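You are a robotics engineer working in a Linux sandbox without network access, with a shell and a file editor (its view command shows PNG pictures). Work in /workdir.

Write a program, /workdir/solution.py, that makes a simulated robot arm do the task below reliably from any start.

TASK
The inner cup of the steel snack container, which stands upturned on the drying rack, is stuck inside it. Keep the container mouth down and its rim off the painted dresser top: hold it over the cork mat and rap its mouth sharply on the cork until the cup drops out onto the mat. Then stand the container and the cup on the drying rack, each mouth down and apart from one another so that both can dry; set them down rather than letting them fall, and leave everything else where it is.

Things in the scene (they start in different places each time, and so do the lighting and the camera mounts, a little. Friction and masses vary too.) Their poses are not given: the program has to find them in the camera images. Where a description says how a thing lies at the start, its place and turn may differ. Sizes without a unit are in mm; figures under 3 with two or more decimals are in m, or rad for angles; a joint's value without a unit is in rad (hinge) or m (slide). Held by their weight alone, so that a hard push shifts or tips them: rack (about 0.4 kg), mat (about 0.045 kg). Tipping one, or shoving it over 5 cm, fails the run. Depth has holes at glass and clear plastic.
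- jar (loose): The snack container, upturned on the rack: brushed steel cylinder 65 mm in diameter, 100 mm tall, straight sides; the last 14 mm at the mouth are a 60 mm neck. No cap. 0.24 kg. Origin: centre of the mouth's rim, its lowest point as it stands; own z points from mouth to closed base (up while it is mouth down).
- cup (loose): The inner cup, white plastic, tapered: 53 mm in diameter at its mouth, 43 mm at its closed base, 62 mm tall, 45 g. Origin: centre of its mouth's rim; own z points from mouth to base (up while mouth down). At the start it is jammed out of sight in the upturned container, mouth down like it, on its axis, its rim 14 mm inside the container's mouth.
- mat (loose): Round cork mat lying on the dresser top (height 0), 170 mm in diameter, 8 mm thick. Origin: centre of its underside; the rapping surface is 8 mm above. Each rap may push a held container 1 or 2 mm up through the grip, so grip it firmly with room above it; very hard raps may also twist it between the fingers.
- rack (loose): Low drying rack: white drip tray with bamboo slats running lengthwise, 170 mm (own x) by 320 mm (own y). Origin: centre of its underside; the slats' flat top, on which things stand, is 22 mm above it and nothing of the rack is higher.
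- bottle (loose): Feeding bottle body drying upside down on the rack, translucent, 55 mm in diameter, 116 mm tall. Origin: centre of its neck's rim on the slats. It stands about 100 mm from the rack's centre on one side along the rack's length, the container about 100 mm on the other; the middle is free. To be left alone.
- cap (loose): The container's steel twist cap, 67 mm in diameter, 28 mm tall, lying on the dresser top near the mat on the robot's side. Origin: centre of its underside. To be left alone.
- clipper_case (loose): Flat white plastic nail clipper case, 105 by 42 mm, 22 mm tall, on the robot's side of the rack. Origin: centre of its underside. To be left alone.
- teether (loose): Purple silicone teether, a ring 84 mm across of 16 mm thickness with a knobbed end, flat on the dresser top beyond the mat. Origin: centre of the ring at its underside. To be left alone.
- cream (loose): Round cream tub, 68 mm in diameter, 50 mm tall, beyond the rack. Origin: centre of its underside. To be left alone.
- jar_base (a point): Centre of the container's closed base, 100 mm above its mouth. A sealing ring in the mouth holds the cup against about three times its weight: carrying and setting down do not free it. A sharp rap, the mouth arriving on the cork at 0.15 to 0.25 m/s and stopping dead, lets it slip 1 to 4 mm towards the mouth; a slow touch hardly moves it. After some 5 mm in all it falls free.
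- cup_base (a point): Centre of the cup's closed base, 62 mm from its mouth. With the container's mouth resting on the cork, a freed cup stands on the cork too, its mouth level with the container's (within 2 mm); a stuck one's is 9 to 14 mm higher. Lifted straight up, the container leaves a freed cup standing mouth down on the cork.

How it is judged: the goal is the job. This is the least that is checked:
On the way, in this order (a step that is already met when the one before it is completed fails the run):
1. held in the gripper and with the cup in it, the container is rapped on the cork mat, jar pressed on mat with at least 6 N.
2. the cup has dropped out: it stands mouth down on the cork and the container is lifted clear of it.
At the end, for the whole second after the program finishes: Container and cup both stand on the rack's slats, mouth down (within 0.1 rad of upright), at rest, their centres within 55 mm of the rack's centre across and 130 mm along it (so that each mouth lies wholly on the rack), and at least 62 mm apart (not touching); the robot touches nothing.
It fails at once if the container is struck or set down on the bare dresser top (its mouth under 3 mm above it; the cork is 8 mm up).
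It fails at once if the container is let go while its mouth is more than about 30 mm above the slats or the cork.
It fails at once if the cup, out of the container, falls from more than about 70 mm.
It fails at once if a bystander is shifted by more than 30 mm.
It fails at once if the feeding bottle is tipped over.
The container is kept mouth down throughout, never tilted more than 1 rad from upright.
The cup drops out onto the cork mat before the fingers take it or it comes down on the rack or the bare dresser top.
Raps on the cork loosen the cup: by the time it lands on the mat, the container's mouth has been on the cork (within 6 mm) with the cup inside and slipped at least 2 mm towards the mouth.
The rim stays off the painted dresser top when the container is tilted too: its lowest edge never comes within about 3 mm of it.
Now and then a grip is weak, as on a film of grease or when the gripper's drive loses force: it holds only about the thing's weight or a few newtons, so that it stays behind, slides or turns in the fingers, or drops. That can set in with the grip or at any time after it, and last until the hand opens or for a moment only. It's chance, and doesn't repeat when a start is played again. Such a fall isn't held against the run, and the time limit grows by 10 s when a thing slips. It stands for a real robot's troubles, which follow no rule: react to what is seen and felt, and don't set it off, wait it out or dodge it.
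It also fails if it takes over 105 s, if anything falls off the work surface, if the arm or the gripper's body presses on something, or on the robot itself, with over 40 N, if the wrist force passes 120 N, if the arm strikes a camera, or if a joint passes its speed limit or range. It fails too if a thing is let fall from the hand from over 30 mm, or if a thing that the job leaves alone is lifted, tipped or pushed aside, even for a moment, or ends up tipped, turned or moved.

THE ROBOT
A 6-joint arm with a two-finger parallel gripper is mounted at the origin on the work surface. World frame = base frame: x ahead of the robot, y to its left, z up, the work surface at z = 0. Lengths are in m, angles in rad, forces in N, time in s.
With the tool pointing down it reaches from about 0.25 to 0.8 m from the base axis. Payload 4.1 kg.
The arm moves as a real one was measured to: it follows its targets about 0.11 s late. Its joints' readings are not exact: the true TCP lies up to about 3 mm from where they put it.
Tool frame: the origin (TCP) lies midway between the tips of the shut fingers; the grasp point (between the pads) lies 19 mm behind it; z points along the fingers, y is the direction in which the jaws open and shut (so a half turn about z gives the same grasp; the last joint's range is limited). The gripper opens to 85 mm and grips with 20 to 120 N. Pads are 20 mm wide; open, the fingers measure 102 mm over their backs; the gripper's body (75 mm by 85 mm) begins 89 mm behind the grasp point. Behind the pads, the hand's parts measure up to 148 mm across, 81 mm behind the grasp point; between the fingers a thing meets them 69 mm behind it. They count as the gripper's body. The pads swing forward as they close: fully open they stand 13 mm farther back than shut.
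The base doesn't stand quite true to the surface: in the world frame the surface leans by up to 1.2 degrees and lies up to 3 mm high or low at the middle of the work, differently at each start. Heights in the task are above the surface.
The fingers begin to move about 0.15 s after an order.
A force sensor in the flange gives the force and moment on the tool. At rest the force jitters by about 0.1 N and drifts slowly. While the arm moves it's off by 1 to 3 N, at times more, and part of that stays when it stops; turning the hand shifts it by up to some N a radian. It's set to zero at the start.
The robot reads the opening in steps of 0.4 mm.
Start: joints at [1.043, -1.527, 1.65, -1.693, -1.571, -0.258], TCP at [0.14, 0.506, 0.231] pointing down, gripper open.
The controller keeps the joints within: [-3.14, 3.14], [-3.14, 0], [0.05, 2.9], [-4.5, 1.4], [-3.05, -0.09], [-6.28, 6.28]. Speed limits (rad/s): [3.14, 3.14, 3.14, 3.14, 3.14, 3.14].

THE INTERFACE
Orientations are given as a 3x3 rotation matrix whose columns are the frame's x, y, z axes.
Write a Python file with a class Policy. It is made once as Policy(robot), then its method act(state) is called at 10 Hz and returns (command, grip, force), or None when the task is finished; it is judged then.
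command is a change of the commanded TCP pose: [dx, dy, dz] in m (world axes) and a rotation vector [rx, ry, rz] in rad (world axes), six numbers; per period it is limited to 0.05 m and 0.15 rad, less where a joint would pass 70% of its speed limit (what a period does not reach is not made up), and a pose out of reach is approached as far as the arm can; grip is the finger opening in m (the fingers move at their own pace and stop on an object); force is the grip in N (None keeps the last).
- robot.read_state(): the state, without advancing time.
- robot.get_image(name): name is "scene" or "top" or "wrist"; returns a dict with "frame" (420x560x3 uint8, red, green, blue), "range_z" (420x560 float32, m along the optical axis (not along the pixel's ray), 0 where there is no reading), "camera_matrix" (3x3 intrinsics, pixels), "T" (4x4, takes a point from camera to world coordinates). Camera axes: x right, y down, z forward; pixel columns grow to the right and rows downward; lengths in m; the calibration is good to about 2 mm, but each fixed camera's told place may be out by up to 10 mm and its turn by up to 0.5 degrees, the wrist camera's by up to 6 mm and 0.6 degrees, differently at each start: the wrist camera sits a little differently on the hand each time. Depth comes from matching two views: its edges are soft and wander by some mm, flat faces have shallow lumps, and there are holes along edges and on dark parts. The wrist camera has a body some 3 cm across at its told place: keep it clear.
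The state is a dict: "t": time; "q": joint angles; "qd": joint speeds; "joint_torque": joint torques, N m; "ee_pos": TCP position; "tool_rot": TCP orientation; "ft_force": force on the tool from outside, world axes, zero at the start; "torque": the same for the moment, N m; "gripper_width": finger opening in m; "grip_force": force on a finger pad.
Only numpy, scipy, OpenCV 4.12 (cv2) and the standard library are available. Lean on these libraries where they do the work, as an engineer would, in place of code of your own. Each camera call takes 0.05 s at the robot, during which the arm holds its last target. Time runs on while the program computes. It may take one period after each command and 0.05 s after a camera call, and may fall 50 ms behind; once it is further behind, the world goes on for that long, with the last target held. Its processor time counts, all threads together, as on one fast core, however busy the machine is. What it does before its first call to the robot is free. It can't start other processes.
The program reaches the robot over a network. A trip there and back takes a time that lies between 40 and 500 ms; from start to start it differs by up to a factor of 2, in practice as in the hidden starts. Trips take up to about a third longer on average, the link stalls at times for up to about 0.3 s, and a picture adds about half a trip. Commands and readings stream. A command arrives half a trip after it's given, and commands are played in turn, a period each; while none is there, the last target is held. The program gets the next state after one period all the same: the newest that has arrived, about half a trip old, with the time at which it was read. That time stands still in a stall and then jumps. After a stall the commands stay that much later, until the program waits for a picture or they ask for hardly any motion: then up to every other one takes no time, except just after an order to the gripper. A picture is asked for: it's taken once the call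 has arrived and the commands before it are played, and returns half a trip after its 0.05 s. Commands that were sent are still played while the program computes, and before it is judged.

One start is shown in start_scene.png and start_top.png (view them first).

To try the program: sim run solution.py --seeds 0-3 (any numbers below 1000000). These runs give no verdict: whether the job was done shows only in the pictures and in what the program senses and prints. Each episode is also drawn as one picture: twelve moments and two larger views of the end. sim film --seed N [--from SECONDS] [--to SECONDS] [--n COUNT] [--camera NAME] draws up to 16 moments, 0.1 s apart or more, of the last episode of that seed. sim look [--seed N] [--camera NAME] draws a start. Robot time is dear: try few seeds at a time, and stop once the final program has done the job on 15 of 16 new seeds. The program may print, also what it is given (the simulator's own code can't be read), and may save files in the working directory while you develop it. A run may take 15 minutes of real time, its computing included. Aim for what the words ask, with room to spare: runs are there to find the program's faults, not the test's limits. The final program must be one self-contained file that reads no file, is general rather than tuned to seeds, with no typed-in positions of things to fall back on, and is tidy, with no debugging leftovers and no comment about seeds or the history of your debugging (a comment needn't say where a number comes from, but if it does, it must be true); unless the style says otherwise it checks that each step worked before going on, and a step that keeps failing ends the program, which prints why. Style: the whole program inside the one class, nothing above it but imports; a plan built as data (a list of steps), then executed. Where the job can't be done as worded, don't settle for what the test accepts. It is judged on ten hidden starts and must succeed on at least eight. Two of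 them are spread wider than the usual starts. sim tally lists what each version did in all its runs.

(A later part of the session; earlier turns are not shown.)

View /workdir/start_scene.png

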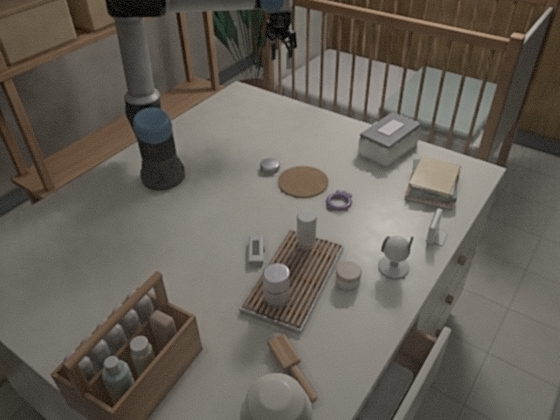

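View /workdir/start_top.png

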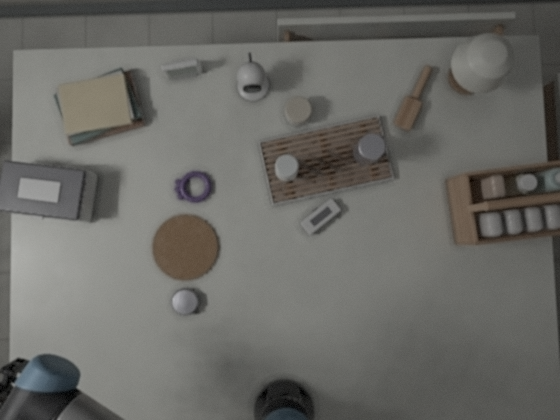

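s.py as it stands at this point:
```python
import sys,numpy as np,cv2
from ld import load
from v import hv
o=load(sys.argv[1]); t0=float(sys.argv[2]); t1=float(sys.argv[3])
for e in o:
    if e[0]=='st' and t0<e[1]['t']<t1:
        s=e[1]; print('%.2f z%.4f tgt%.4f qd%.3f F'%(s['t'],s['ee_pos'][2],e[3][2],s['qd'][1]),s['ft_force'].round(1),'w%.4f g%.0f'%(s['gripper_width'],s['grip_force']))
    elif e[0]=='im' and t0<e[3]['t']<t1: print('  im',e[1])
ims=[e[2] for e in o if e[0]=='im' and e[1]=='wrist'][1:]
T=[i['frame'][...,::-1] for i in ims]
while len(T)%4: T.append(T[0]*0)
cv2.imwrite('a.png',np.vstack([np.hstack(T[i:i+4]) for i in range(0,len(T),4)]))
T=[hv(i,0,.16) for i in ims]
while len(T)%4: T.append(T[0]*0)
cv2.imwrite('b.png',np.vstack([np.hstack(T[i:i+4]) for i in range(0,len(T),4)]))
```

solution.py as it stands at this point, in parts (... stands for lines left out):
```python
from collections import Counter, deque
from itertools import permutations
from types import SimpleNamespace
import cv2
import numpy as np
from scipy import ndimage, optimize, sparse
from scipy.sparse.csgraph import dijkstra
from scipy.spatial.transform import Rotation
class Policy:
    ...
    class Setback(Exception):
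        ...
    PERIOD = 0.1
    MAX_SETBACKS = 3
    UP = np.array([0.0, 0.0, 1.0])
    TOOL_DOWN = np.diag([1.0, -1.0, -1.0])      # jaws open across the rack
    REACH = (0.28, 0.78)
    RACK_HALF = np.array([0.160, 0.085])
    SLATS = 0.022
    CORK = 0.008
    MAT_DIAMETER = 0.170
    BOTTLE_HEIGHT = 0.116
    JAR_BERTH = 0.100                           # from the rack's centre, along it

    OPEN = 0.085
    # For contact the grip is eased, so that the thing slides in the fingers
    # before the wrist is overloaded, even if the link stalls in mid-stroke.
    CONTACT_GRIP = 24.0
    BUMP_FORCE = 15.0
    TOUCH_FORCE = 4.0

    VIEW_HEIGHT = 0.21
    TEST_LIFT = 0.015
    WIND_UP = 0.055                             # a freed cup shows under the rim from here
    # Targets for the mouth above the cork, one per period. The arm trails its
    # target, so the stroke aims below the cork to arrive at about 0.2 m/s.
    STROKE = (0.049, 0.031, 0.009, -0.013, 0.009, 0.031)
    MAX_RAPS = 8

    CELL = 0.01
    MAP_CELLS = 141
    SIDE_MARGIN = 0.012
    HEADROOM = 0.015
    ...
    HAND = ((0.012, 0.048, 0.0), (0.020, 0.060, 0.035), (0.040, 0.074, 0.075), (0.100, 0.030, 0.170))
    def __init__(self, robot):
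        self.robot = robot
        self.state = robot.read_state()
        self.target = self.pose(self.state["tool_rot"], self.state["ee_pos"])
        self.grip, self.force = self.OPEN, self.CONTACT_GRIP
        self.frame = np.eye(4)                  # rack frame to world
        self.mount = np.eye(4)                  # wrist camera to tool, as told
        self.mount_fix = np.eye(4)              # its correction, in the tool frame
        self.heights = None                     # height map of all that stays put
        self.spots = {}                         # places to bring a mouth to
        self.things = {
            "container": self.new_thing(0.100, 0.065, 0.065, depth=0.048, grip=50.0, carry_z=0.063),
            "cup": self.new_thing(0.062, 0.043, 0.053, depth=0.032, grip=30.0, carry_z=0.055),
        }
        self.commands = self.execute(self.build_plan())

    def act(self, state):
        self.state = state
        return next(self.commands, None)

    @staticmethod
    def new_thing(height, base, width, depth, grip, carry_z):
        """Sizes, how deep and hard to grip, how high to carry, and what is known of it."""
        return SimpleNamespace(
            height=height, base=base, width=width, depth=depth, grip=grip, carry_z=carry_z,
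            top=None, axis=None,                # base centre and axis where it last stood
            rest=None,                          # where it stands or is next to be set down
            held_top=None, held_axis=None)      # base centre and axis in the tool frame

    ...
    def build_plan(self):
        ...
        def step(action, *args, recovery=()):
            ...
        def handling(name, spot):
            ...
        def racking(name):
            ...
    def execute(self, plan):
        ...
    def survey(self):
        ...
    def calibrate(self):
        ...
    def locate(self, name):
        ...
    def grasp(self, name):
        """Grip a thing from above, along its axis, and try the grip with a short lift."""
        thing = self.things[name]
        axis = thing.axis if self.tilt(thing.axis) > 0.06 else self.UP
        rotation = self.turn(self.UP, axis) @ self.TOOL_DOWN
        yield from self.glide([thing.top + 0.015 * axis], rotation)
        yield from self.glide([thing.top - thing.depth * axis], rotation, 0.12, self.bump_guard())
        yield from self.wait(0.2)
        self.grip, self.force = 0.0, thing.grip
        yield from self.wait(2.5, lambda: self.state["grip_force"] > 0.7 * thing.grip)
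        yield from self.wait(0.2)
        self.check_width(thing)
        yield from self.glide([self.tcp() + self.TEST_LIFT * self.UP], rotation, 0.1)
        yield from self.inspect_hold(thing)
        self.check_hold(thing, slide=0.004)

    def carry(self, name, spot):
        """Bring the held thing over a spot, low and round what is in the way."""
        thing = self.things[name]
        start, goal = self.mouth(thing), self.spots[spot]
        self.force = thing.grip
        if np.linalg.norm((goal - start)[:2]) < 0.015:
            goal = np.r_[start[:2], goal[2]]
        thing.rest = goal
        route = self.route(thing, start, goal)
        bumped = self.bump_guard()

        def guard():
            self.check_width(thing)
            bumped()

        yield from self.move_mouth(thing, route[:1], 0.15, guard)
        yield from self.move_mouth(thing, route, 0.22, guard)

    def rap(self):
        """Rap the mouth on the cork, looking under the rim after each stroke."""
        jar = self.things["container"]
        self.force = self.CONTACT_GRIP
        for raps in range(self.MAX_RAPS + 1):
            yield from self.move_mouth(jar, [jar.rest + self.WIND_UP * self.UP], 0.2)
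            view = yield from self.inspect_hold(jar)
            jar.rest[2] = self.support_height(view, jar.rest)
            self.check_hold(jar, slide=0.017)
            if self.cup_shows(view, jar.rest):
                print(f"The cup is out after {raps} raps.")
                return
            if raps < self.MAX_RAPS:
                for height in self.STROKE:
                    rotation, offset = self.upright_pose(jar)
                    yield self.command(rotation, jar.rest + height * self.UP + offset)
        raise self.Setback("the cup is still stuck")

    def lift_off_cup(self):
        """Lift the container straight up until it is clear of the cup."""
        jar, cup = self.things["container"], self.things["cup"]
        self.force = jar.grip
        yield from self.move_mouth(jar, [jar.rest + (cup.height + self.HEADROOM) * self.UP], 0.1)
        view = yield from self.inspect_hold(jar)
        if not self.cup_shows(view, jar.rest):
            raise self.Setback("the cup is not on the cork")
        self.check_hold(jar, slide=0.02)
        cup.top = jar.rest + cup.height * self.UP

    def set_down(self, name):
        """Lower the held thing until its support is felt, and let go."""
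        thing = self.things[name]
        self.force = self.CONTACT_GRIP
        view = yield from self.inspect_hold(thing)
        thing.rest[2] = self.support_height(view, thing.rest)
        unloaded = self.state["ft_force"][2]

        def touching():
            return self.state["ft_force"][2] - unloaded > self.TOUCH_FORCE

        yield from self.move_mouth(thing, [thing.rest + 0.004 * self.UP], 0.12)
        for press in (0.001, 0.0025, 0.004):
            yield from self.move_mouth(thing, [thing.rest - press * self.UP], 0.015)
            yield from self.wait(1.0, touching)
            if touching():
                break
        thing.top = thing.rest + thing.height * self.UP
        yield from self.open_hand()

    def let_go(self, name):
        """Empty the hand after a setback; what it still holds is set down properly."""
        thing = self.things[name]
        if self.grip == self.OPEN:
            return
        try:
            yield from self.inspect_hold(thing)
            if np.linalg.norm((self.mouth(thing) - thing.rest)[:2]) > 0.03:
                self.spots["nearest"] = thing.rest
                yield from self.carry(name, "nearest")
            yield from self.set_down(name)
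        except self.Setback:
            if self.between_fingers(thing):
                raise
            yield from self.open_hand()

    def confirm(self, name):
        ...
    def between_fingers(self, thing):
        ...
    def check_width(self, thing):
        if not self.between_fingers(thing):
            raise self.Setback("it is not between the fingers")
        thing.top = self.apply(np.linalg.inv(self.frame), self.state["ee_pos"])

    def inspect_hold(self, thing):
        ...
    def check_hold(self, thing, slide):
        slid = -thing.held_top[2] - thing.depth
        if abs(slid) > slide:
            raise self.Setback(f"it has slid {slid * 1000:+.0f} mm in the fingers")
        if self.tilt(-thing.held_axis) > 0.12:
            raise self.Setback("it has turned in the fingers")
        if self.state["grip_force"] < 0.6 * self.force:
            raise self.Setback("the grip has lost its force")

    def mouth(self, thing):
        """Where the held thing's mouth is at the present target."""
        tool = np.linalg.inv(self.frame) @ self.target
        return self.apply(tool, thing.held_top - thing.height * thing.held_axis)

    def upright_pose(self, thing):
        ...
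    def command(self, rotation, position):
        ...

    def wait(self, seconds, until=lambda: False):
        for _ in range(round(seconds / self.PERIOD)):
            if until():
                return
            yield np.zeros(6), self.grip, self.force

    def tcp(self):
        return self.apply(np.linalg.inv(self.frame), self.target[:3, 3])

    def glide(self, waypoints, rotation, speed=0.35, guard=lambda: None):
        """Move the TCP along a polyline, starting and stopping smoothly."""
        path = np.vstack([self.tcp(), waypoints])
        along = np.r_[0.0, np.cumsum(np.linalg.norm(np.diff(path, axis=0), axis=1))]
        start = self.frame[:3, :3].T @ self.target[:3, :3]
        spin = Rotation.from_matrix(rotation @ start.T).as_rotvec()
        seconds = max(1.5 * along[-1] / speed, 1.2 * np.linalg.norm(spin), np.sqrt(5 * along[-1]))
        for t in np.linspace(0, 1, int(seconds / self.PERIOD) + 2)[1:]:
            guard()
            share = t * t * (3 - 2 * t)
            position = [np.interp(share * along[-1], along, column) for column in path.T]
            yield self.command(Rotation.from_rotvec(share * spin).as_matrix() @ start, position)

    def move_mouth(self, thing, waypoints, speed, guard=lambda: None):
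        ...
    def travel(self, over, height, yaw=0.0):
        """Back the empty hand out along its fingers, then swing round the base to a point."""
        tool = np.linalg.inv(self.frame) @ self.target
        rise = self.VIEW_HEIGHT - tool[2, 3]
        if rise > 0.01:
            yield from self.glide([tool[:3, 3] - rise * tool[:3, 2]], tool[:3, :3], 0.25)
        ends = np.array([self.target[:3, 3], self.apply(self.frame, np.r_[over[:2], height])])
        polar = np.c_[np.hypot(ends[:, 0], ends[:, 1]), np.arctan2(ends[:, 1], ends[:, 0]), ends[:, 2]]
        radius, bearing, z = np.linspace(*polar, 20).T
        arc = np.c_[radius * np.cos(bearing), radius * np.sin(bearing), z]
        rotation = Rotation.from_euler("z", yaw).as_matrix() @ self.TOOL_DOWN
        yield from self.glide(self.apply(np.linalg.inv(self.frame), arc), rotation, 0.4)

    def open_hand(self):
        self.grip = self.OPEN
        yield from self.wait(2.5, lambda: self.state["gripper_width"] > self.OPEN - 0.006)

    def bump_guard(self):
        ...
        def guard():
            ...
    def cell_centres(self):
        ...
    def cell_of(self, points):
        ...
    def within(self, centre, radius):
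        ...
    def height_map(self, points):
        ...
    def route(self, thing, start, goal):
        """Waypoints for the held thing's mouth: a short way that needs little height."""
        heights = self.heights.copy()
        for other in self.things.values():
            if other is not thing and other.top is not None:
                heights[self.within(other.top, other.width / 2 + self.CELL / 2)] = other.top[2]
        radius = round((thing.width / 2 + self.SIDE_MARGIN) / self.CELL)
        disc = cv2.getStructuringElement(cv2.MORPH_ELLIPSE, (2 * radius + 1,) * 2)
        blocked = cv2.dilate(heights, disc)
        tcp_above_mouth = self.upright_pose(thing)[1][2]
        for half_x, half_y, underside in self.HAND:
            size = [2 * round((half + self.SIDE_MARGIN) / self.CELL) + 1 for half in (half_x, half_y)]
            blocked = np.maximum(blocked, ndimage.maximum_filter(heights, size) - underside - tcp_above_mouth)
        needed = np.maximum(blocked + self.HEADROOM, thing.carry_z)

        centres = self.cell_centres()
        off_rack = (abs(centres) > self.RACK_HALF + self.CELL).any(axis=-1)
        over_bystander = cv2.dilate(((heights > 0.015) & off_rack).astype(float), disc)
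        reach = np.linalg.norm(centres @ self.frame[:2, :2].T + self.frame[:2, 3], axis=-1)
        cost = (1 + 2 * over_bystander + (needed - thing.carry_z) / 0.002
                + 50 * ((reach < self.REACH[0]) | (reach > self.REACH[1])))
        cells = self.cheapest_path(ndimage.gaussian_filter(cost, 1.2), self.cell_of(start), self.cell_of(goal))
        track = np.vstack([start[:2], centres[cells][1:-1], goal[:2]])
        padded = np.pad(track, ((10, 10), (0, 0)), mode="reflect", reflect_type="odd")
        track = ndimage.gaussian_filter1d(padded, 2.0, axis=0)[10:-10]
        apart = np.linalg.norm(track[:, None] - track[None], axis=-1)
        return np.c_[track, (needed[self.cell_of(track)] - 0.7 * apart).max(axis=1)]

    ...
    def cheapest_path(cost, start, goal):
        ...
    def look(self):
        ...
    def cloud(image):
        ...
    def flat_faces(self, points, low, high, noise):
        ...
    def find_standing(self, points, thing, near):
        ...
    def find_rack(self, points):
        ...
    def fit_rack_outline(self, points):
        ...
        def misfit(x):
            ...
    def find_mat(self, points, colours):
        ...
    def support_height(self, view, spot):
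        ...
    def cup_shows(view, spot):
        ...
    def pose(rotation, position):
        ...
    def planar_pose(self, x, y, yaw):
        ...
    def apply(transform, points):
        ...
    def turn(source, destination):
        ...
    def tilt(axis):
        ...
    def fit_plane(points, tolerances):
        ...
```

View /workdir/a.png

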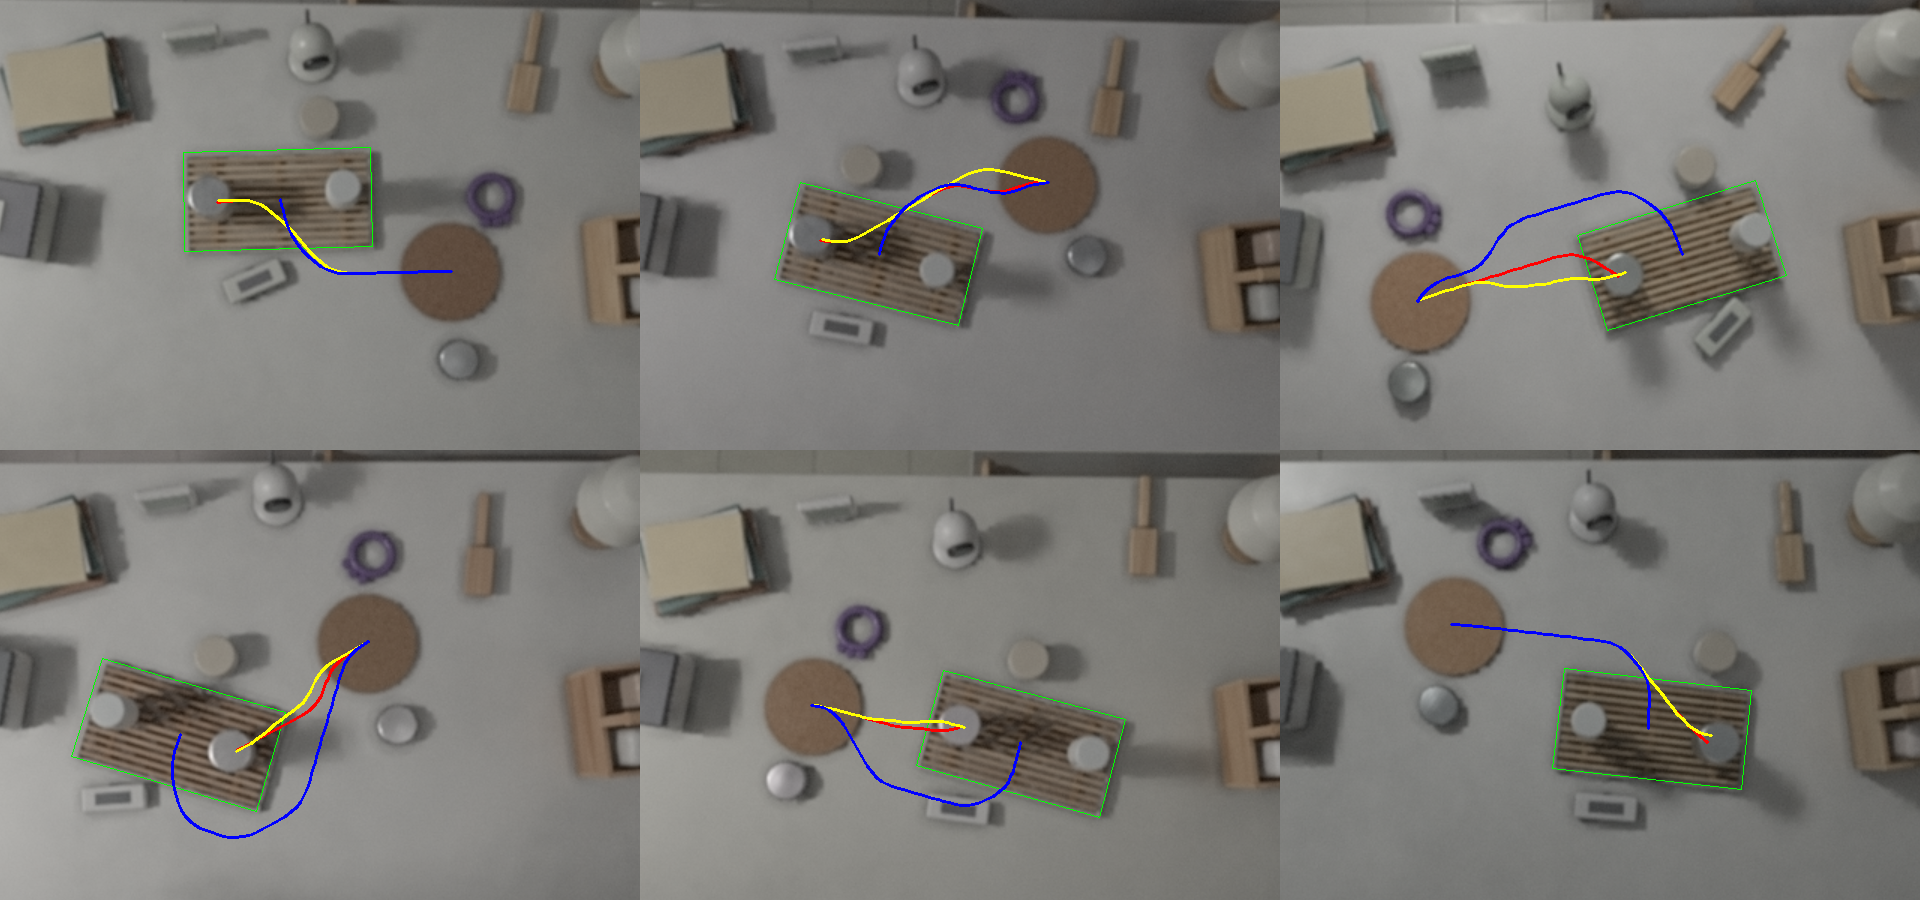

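```bash
cd /workdir; cat > rec.py <<'E'


_Base = Policy
class _Rec:
    def __init__(s, r, log): s.r=r; s.log=log
    def read_state(s): return s.r.read_state()
    def get_image(s, n):
        im=s.r.get_image(n); s.log(('im',n,im,s.r.read_state())); return im
class Policy(_Base):
    def __init__(s, robot):
        import os, pickle, time
        name='d/r%d_%d.pkl'%(time.time()%1e6,os.getpid()); f=open(name,'wb'); print(name)
        def log(o): pickle.dump(o,f); f.flush()
        s._log=log; s._f=0
        _Base.__init__(s,_Rec(robot,log))
    def act(s, st):
        o=_Base.act(s,st); s._log(('st',st,o,s.target[:3,3].copy())); s._f=max(s._f,st['ft_force'][2]); return o
    def inspect_hold(s, th):
        v=yield from _Base.inspect_hold(s,th)
        print('  %.1f hold'%s.state['t'],(th.held_top*1e3).round(1),th.held_axis[:2].round(3),'w%.1f g%.0f Fmax%.0f'%(s.state['gripper_width']*1e3,s.state['grip_force'],s._f)); s._f=0; return v
    def locate(s,n):
        yield from _Base.locate(s,n); th=s.things[n]
        print('  %.1f located'%s.state['t'],n,(th.rest*1e3).round(1),th.axis[:2].round(3),'Fmax%.0f'%s._f); s._f=0
    def calibrate(s):
        yield from _Base.calibrate(s); print('  cal',(s.mount_fix[:3,3]*1e3).round(1),s.mount_fix[:2,2].round(4),{k:(v*1e3).round() for k,v in s.spots.items()})
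    def support_height(s,v,p):
        h=_Base.support_height(s,v,p); print('     support %.1f'%(h*1e3)); return h
E
cat solution.py rec.py > dev.py; sim run dev.py --seeds 3-5
```

```text
seed 3: ran (41.68 s, 0.34 s of it while the program computed)
  peaks (forces smoothed over 0.04 s; joint_speed as a share of its limit): {'wrist_N': 77.68, 'joint_speed': 0.38}
  printed:
    d/r214548_10475.pkl
      cal [ 0.5 -1.3  0. ] [0.0041 0.006 ] {'mat': array([-295.,  122.,    8.]), 'container berth': array([100.,   0.,  22.]), 'cup berth': array([-5.,  0., 22.])}
      9.8 hold [  0.1   0.1 -47.5] [-0.001  0.001] w63.5 g55 Fmax7
      13.9 hold [  0.1   0.  -47.5] [-0.001  0.   ] w63.5 g55 Fmax0
         support 7.1
      15.7 hold [  0.2   0.  -47.6] [-0.003  0.004] w63.5 g56 Fmax62
         support 7.1
      17.4 hold [  0.3   0.1 -47.9] [-0.005  0.008] w63.5 g56 Fmax57
         support 7.1
    The cup is out after 2 raps.
      18.4 hold [  0.1   0.  -47.9] [-0.005  0.008] w63.5 g56 Fmax0
      22.4 hold [  0.1   0.1 -47.8] [-0.006  0.009] w63.5 g56 Fmax0
         support 21.9
      25.8 located container [99.6 -1.5 22. ] [0.001 0.002] Fmax16
      28.1 located cup [-294.3  125.7    6.9] [-0.001 -0.006] Fmax1
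      31.5 hold [  0.7   0.  -31.8] [-0.003 -0.002] w44.0 g31 Fmax9
      35.2 hold [  0.8   0.  -31.8] [-0.002  0.002] w44.0 g31 Fmax1
         support 21.7
      38.8 located cup [-5.6 -0.8 21.6] [-0.001  0.004] Fmax17
      40.3 located container [99.7 -1.4 22. ] [0.001 0.003] Fmax0
    Done: the container and the cup stand mouth down on the rack.
seed 4: ran (39.48 s, 0.29 s of it while the program computed)
  peaks (forces smoothed over 0.04 s; joint_speed as a share of its limit): {'wrist_N': 53.16, 'joint_speed': 0.39}
  printed:
    d/r214548_10477.pkl
      cal [-0.7 -1.4  0. ] [0.0043 0.0034] {'mat': array([360.,  32.,   8.]), 'container berth': array([100.,   0.,  22.]), 'cup berth': array([-1.,  0., 22.])}
      9.7 hold [  0.4  -0.  -46.8] [-0.     0.001] w63.9 g55 Fmax34
      12.7 hold [  0.4  -0.1 -46.8] [-0.001  0.   ] w63.9 g55 Fmax0
         support 8.5
      14.4 hold [  0.4  -0.1 -47. ] [-0.  0.] w63.9 g56 Fmax31
         support 8.5
      16.0 hold [  0.4  -0.1 -47.1] [0.    0.001] w63.9 g56 Fmax0
         support 8.5
    The cup is out after 2 raps.
      17.1 hold [  0.5  -0.1 -47.1] [0.    0.001] w63.9 g56 Fmax0
      19.7 hold [  0.5  -0.1 -47.1] [0.    0.001] w63.9 g56 Fmax0
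         support 21.8
      23.2 located container [99.5 -0.4 22. ] [0. 0.] Fmax12
      25.0 located cup [358.8  34.    8.5] [0.002 0.   ] Fmax2
      28.5 hold [ -0.   -0.1 -30.8] [ 0.    -0.003] w44.8 g31 Fmax8
      33.0 hold [ -0.   -0.1 -30.8] [-0.002 -0.001] w44.8 g31 Fmax1
         support 21.6
      36.6 located cup [-2.1 -0.3 21.8] [ 0.008 -0.004] Fmax13
      38.1 located container [99.9 -0.4 22. ] [ 0.    -0.002] Fmax1
    Done: the container and the cup stand mouth down on the rack.
seed 5: ran (45.12 s, 0.33 s of it while the program computed)
  peaks (forces smoothed over 0.04 s; joint_speed as a share of its limit): {'wrist_N': 51.44, 'joint_speed': 0.39}
  printed:
    d/r214548_10478.pkl
      cal [-3.5 -2.9  0. ] [0.001  0.0004] {'mat': array([ 360., -139.,    8.]), 'container berth': array([-100.,    0.,   22.]), 'cup berth': array([ 6.,  0., 22.])}
      10.8 hold [  0.8   0.1 -47.1] [0.    0.001] w63.5 g55 Fmax9
      15.6 hold [  0.6   0.  -47. ] [0. 0.] w63.5 g55 Fmax0
         support 8.6
      17.3 hold [  0.7  -0.  -47.3] [0.001 0.002] w63.5 g56 Fmax47
         support 8.6
      19.0 hold [  0.7  -0.  -47.6] [0.003 0.001] w63.5 g56 Fmax60
         support 8.6
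    The cup is out after 2 raps.
      20.1 hold [  0.7   0.  -47.6] [0.003 0.002] w63.5 g56 Fmax0
      24.6 hold [  0.7   0.  -47.7] [0.003 0.002] w63.5 g56 Fmax0
         support 21.8
      28.0 located container [-1.002e+02 -1.000e-01  2.200e+01] [-0.001 -0.001] Fmax15
      30.6 located cup [ 360.2 -140.1    8.6] [-0.002  0.004] Fmax1
      34.2 hold [ -0.4  -0.  -31.1] [ 0.001 -0.002] w44.4 g31 Fmax5
      38.6 hold [ -0.1  -0.  -31.2] [ 0.003 -0.002] w44.4 g31 Fmax1
         support 22.0
      42.2 located cup [ 5.9 -0.7 22.2] [-0.003 -0.002] Fmax17
      43.7 located container [-100.5   -0.    22. ] [-0.001 -0.001] Fmax1
    Done: the container and the cup stand mouth down on the rack.
seed 3 drawn, picture: /workdir/pics/film_12_3.png
seed 4 drawn, picture: /workdir/pics/film_12_4.png
seed 5 drawn, picture: /workdir/pics/film_12_5.png
3 run
```

View /workdir/pics/film_12_3.png

```bash
cd /workdir; python3 s.py d/r214548_10477.pkl 7.5 10.5
```

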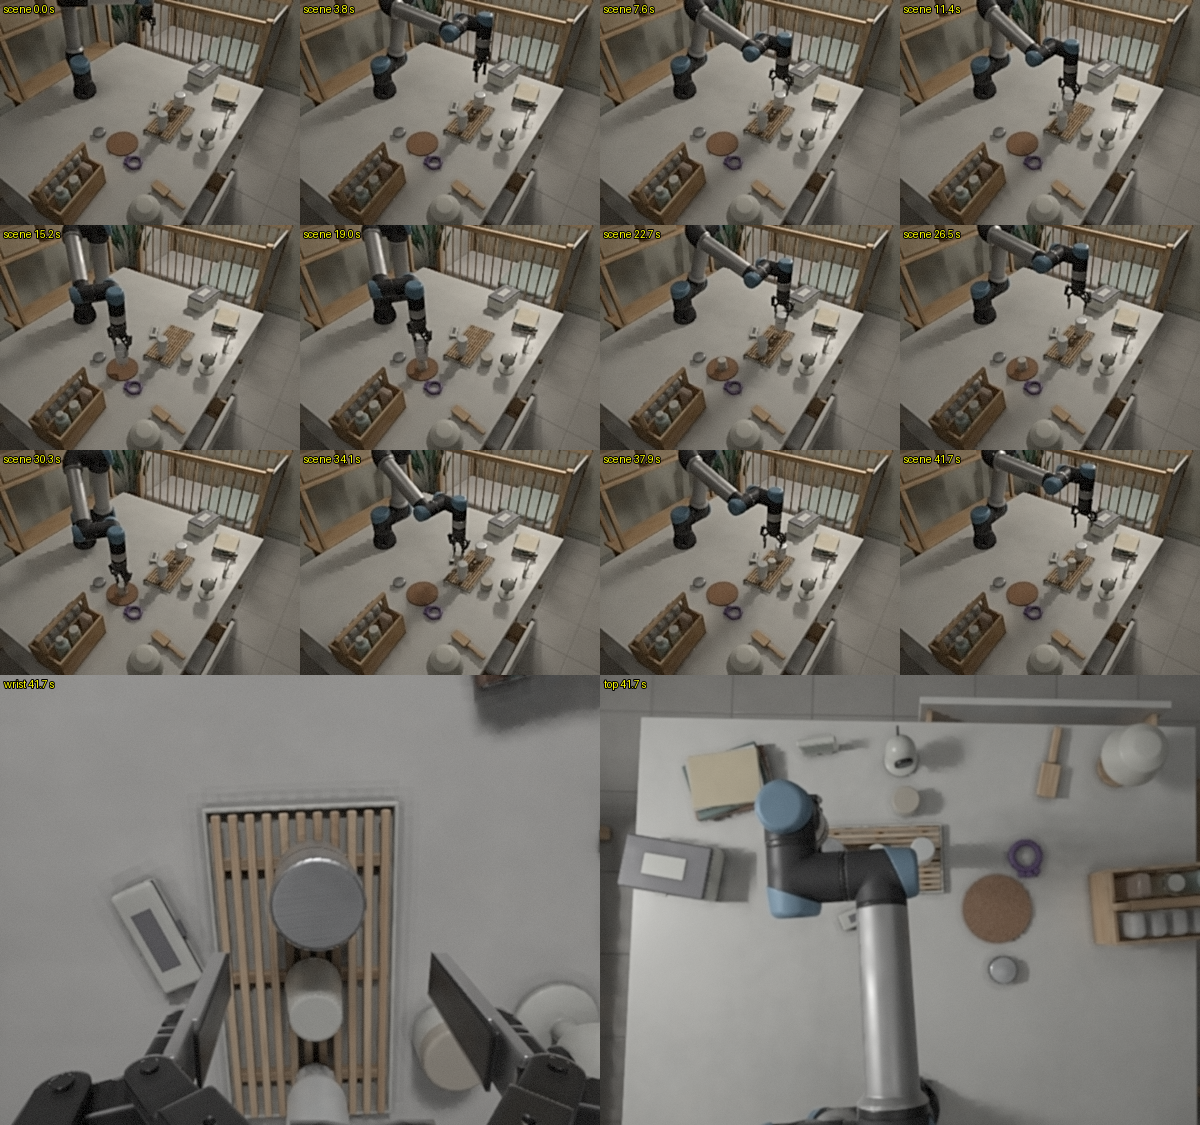

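```text
7.60 z0.1246 tgt0.0821 qd0.081 F [0.9 0.8 1.4] w0.0848 g0
7.70 z0.1149 tgt0.0750 qd0.110 F [1.7 0.7 0.9] w0.0848 g0
7.80 z0.1036 tgt0.0723 qd0.125 F [ 1.8  0.  -0.1] w0.0848 g0
7.90 z0.0923 tgt0.0723 qd0.126 F [1.4 1.6 0.3] w0.0848 g0
8.00 z0.0826 tgt0.0723 qd0.103 F [ 0.2  1.9 -0. ] w0.0848 g0
8.10 z0.0759 tgt0.0723 qd0.061 F [ 0.1 -0.5 -0.7] w0.0848 g0
8.19 z0.0730 tgt0.0723 qd0.020 F [ 0.7  0.2 -0.1] w0.0848 g0
8.29 z0.0723 tgt0.0723 qd0.002 F [0.6 0.7 0.4] w0.0848 g0
8.40 z0.0723 tgt0.0723 qd0.000 F [0.7 1.  0.4] w0.0848 g0
8.50 z0.0723 tgt0.0723 qd-0.000 F [0.6 0.9 0.2] w0.0791 g0
8.60 z0.0723 tgt0.0723 qd-0.048 F [-7.1  2.6 33.9] w0.0646 g36
8.69 z0.0729 tgt0.0723 qd-0.001 F [-0.2  0.7  9.6] w0.0639 g53
8.79 z0.0729 tgt0.0762 qd-0.001 F [-0.6  0.4  9.5] w0.0639 g53
8.91 z0.0728 tgt0.0834 qd0.000 F [-0.5  0.8  9.8] w0.0639 g53
9.00 z0.0729 tgt0.0873 qd0.000 F [-0.3  0.4  9.4] w0.0639 g53
9.10 z0.0733 tgt0.0873 qd-0.018 F [ 0.9  0.3 -2.8] w0.0639 g55
9.20 z0.0767 tgt0.0873 qd-0.072 F [-0.1  0.9 -2.8] w0.0639 g55
9.31 z0.0831 tgt0.0873 qd-0.061 F [ 0.4  0.2 -2.5] w0.0639 g55
  im wrist
9.40 z0.0863 tgt0.0915 qd-0.021 F [ 0.3  0.5 -2.8] w0.0639 g55
9.91 z0.0870 tgt0.1009 qd-0.000 F [ 0.6 -0.1 -3. ] w0.0639 g55
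10.02 z0.0870 tgt0.1102 qd-0.001 F [ 0.7 -0.2 -3.2] w0.0639 g55
10.08 z0.0879 tgt0.1145 qd-0.030 F [-0.1  0.7 -3.9] w0.0639 g55
10.20 z0.0936 tgt0.1145 qd-0.091 F [ 0.8  1.8 -3.3] w0.0639 g55
10.31 z0.1031 tgt0.1144 qd-0.103 F [ 0.8 -0.2 -3.8] w0.0639 g55
10.40 z0.1101 tgt0.1144 qd-0.062 F [-0.   1.1 -2.8] w0.0639 g55
```

```bash
cd /workdir; python3 - <<'E'
s=open('solution.py').read()
def rep(a,b,n=1):
    global s
    assert s.count(a)>=1,a
    s=s.replace(a,b)
rep('''    # For contact the grip is eased, so that the thing slides in the fingers
    # before the wrist is overloaded, even if the link stalls in mid-stroke.
    CONTACT_GRIP = 24.0
''','''    # Holds many times the container's weight, yet lets it slide before the wrist
    # is overloaded if the link stalls at the bottom of a stroke.
    GRIP_FORCE = 25.0
''')
rep("self.grip, self.force = self.OPEN, self.CONTACT_GRIP","self.grip = self.OPEN")
rep(", grip=50.0, carry_z=0.063","");rep(", grip=30.0, carry_z=0.055","")
rep("depth, grip, carry_z):","depth):");rep(" grip=grip, carry_z=carry_z,","")
rep("Sizes, how deep and hard to grip, how high to carry, and what is known of it.","Sizes, how far below its base the TCP grips it, and what is known of it.")
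rep("self.grip, self.force = 0.0, thing.grip","self.grip = 0.0")
rep("0.7 * thing.grip","0.7 * self.GRIP_FORCE")
for l in ("self.force = thing.grip","self.force = self.CONTACT_GRIP","self.force = jar.grip"): rep("        "+l+"\n","")
rep("0.6 * self.force","0.6 * self.GRIP_FORCE")
rep("self.grip, self.force","self.grip, self.GRIP_FORCE")
rep("thing.carry_z","self.CARRY_HEIGHT")
rep("    TEST_LIFT = 0.015\n","    TEST_LIFT = 0.015\n    CARRY_HEIGHT = 0.045\n")
rep('''        thing.top = self.apply(np.linalg.inv(self.frame), self.state["ee_pos"])
''','')
rep('''            self.check_width(thing)
            bumped()
''','''            self.check_width(thing)
            thing.top = self.apply(np.linalg.inv(self.frame), self.state["ee_pos"])
            bumped()
''')
rep("# base centre and axis where it last stood","# base centre and axis where it was last known to be")
rep('''        except self.Setback:
            if self.between_fingers(thing):
                raise
''','''        except self.Setback:
            if self.between_fingers(thing):
                raise
            yield from self.glide([self.tcp() + 0.03 * self.UP], self.tool_target()[:3, :3], 0.15)
''')
rep('''    def tcp(self):
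        return self.apply(np.linalg.inv(self.frame), self.target[:3, 3])
''','''    def tool_target(self):
        return np.linalg.inv(self.frame) @ self.target

    def tcp(self):
        return self.tool_target()[:3, 3]
''')
rep('''        tool = np.linalg.inv(self.frame) @ self.target
        return self.apply(tool, thing''','''        return self.apply(self.tool_target(), thing''')
rep("        tool = np.linalg.inv(self.frame) @ self.target\n","        tool = self.tool_target()\n")
rep("start = self.frame[:3, :3].T @ self.target[:3, :3]","start = self.tool_target()[:3, :3]")
rep('''                for height in self.STROKE:
                    rotation, offset = self.upright_pose(jar)
''','''                rotation, offset = self.upright_pose(jar)
                for height in self.STROKE:
''')
open('solution.py','w').write(s)
E
cat > inj.py <<'E'


_Log = Policy
class Policy(_Log):
    STROKE = (0.049, 0.031, 0.009, -0.013, -0.013, -0.013, -0.013, 0.009, 0.031)
    _n=0; _open=0
    def carry(s,name,spot):
        s._n+=1; k=0; trip=s._n in (2,4)
        for c in _Log.carry(s,name,spot):
            k+=1
            if trip and k==14: s._open=4; print('INJECT drop',name,s.state['t'])
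            yield c
    def act(s,st):
        o=_Log.act(s,st)
        if o is not None and s._open>0: s._open-=1; o=(o[0],st['gripper_width']+.006 if s._open==3 else s._w,o[2]); s._w=o[1]
        return o
E
cat solution.py rec.py inj.py > dev.py; sim run dev.py --seeds 6-8
```

```text
seed 6: ran (41.67 s, 0.08 s of it while the program computed)
  peaks (forces smoothed over 0.04 s; joint_speed as a share of its limit): {'wrist_N': 102.63, 'joint_speed': 0.39}
  printed:
    d/r214693_14772.pkl
      cal [ 0.7 -3.   0. ] [0.0043 0.0045] {'mat': array([-429., -149.,    8.]), 'container berth': array([-100.,    0.,   22.]), 'cup berth': array([ 4.,  0., 22.])}
      9.3 hold [  0.6  -0.  -44.8] [ 0.001 -0.002] w64.3 g33 Fmax8
      13.2 hold [  0.7  -0.1 -44.7] [ 0.    -0.002] w64.3 g33 Fmax0
         support 7.4
      15.1 hold [  1.    0.1 -48. ] [-0.019  0.015] w64.3 g36 Fmax97
         support 7.4
      17.0 hold [  0.9   0.1 -50.1] [-0.04   0.024] w64.3 g39 Fmax92
         support 7.4
    The cup is out after 2 raps.
      18.0 hold [  1.   -0.  -50.1] [-0.04   0.024] w64.3 g39 Fmax0
    INJECT drop container 19.3083
    20.1 s, 'carry container container berth': it is not between the fingers; trying again
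    26.8 s, 'locate container': the container is not to be seen standing mouth down; trying again
    31.4 s, 'locate container': the container is not to be seen standing mouth down; trying again
    35.8 s, 'locate container': the container is not to be seen standing mouth down; trying again
    Stopping: 'locate container' keeps failing: the container is not to be seen standing mouth down
seed 7: ran (60.93 s, 0.17 s of it while the program computed)
  peaks (forces smoothed over 0.04 s; joint_speed as a share of its limit): {'wrist_N': 96.22, 'joint_speed': 0.39}
  printed:
    d/r214692_14774.pkl
      cal [ 1.2  0.1 -0. ] [ 0.0074 -0.0007] {'mat': array([-407., -241.,    8.]), 'container berth': array([-100.,    0.,   22.]), 'cup berth': array([-2.,  0., 22.])}
      8.7 hold [  0.4   0.  -48. ] [ 0. -0.] w64.6 g28 Fmax8
      12.6 hold [  0.3  -0.1 -48. ] [-0.     0.001] w64.6 g28 Fmax0
         support 7.2
      14.5 hold [  0.6   0.2 -52.5] [-0.011  0.014] w64.6 g33 Fmax80
         support 7.2
      16.3 hold [  0.7   0.2 -55.3] [-0.02  0.02] w64.6 g36 Fmax96
         support 7.2
    The cup is out after 2 raps.
      17.2 hold [  0.6   0.1 -55.3] [-0.019  0.02 ] w64.6 g36 Fmax0
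    INJECT drop container 18.5417
    19.4 s, 'carry container container berth': it is not between the fingers; trying again
      24.0 located container [-229.   -76.1   -0.4] [ 0.    -0.002] Fmax2
      27.2 hold [  0.4   0.  -48.2] [-0.  0.] w64.6 g28 Fmax6
      29.3 hold [  0.4   0.  -48.2] [-0.001  0.   ] w64.6 g28 Fmax0
         support 21.9
      32.3 located container [-100.3   -0.8   22. ] [ 0.002 -0.003] Fmax27
      34.4 located cup [-406.9 -241.2    7. ] [0.    0.002] Fmax1
      37.7 hold [  0.8   0.  -32.1] [-0.004 -0.   ] w44.8 g26 Fmax6
    INJECT drop cup 38.9667
    39.9 s, 'carry cup cup berth': it is not between the fingers; trying again
    46.5 s, 'locate cup': the cup is not to be seen standing mouth down; trying again
    50.9 s, 'locate cup': the cup is not to be seen standing mouth down; trying again
    55.2 s, 'locate cup': the cup is not to be seen standing mouth down; trying again
    Stopping: 'locate cup' keeps failing: the cup is not to be seen standing mouth down
seed 8: ran (105.33 s, 0.33 s of it while the program computed)
  peaks (forces smoothed over 0.04 s; joint_speed as a share of its limit): {'wrist_N': 77.26, 'joint_speed': 0.39}
  printed:
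    d/r214692_14777.pkl
      cal [ 2.3  0.1 -0. ] [ 0.003 -0.004] {'mat': array([-386.,  151.,    8.]), 'container berth': array([100.,   0.,  22.]), 'cup berth': array([-2.,  0., 22.])}
      9.3 hold [  0.5  -0.1 -47.8] [0. 0.] w64.3 g29 Fmax5
      15.5 hold [  0.4  -0.2 -47.8] [-0.001 -0.   ] w64.3 g29 Fmax0
         support 6.8
      17.4 hold [  1.3  -0.2 -54.3] [-0.019  0.009] w64.3 g32 Fmax76
         support 6.8
      19.3 hold [  1.9  -0.2 -60.9] [-0.039  0.013] w64.3 g33 Fmax75
         support 6.8
    The cup is out after 2 raps.
      20.3 hold [  1.9  -0.1 -60.9] [-0.039  0.013] w64.3 g33 Fmax0
    INJECT drop container 21.5583
    22.5 s, 'carry container container berth': it is not between the fingers; trying again
      27.8 located container [-269.   155.6   -0.8] [-0.002  0.001] Fmax2
      31.1 hold [  0.6  -0.2 -47.8] [-0.001  0.002] w64.6 g28 Fmax10
      36.1 hold [  0.5  -0.1 -47.7] [-0.001  0.002] w64.6 g28 Fmax0
         support 21.9
      39.3 located container [99.6 -0.5 22. ] [ 0. -0.] Fmax14
      42.0 located cup [-384.5  150.8    6.6] [0.002 0.001] Fmax1
      45.4 hold [  0.7  -0.1 -31.8] [-0.007  0.002] w44.0 g26 Fmax6
    INJECT drop cup 46.6833
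    47.6 s, 'carry cup cup berth': it is not between the fingers; trying again
      53.1 located cup [-310.   125.5   -7.9] [-0.116 -0.036] Fmax2
      56.6 hold [  3.9   0.6 -31. ] [-0.022  0.04 ] w50.9 g23 Fmax10
      60.7 hold [  3.5   0.2 -31. ] [-0.023  0.034] w50.9 g23 Fmax2
         support 21.7
      67.6 located cup [-0.9  8.2  7.1] [-0.146 -0.054] Fmax1
    67.6 s, 'confirm cup': the cup does not stand upright at its place on the rack; trying again
      68.5 located cup [-0.8  8.   7.2] [-0.151 -0.042] Fmax0
      71.8 hold [  0.6   1.2 -31.5] [0.005 0.022] w51.3 g23 Fmax6
      73.0 hold [  1.    1.1 -31.5] [0.007 0.029] w51.3 g23 Fmax0
         support 21.7
      79.8 located cup [2.3 8.  7.2] [-0.143 -0.053] Fmax1
    79.8 s, 'confirm cup': the cup does not stand upright at its place on the rack; trying again
      80.6 located cup [1.9 8.9 7.3] [-0.137 -0.07 ] Fmax0
      84.0 hold [  0.3   1.3 -31.5] [0.001 0.03 ] w51.3 g23 Fmax5
      85.1 hold [  0.7   0.9 -31.5] [0.002 0.017] w51.3 g23 Fmax0
         support 21.7
      91.9 located cup [6.1 9.  7.2] [-0.15  -0.036] Fmax0
    91.9 s, 'confirm cup': the cup does not stand upright at its place on the rack; trying again
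      92.7 located cup [5.4 9.2 7.2] [-0.15  -0.047] Fmax0
      96.0 hold [  0.9   1.  -31.6] [0.007 0.024] w50.9 g23 Fmax5
      97.2 hold [  0.9   1.  -31.6] [0.004 0.022] w50.9 g23 Fmax0
         support 21.7
      104.0 located cup [9.3 9.9 7.3] [-0.147 -0.045] Fmax1
    Stopping: 'confirm cup' keeps failing: the cup does not stand upright at its place on the rack
seed 6 drawn, picture: /workdir/pics/film_15_6.png
seed 7 drawn, picture: /workdir/pics/film_15_7.png
seed 8 drawn, picture: /workdir/pics/film_15_8.png
3 run
```

View /workdir/pics/film_15_6.png

View /workdir/pics/film_15_7.png

View /workdir/pics/film_15_8.png

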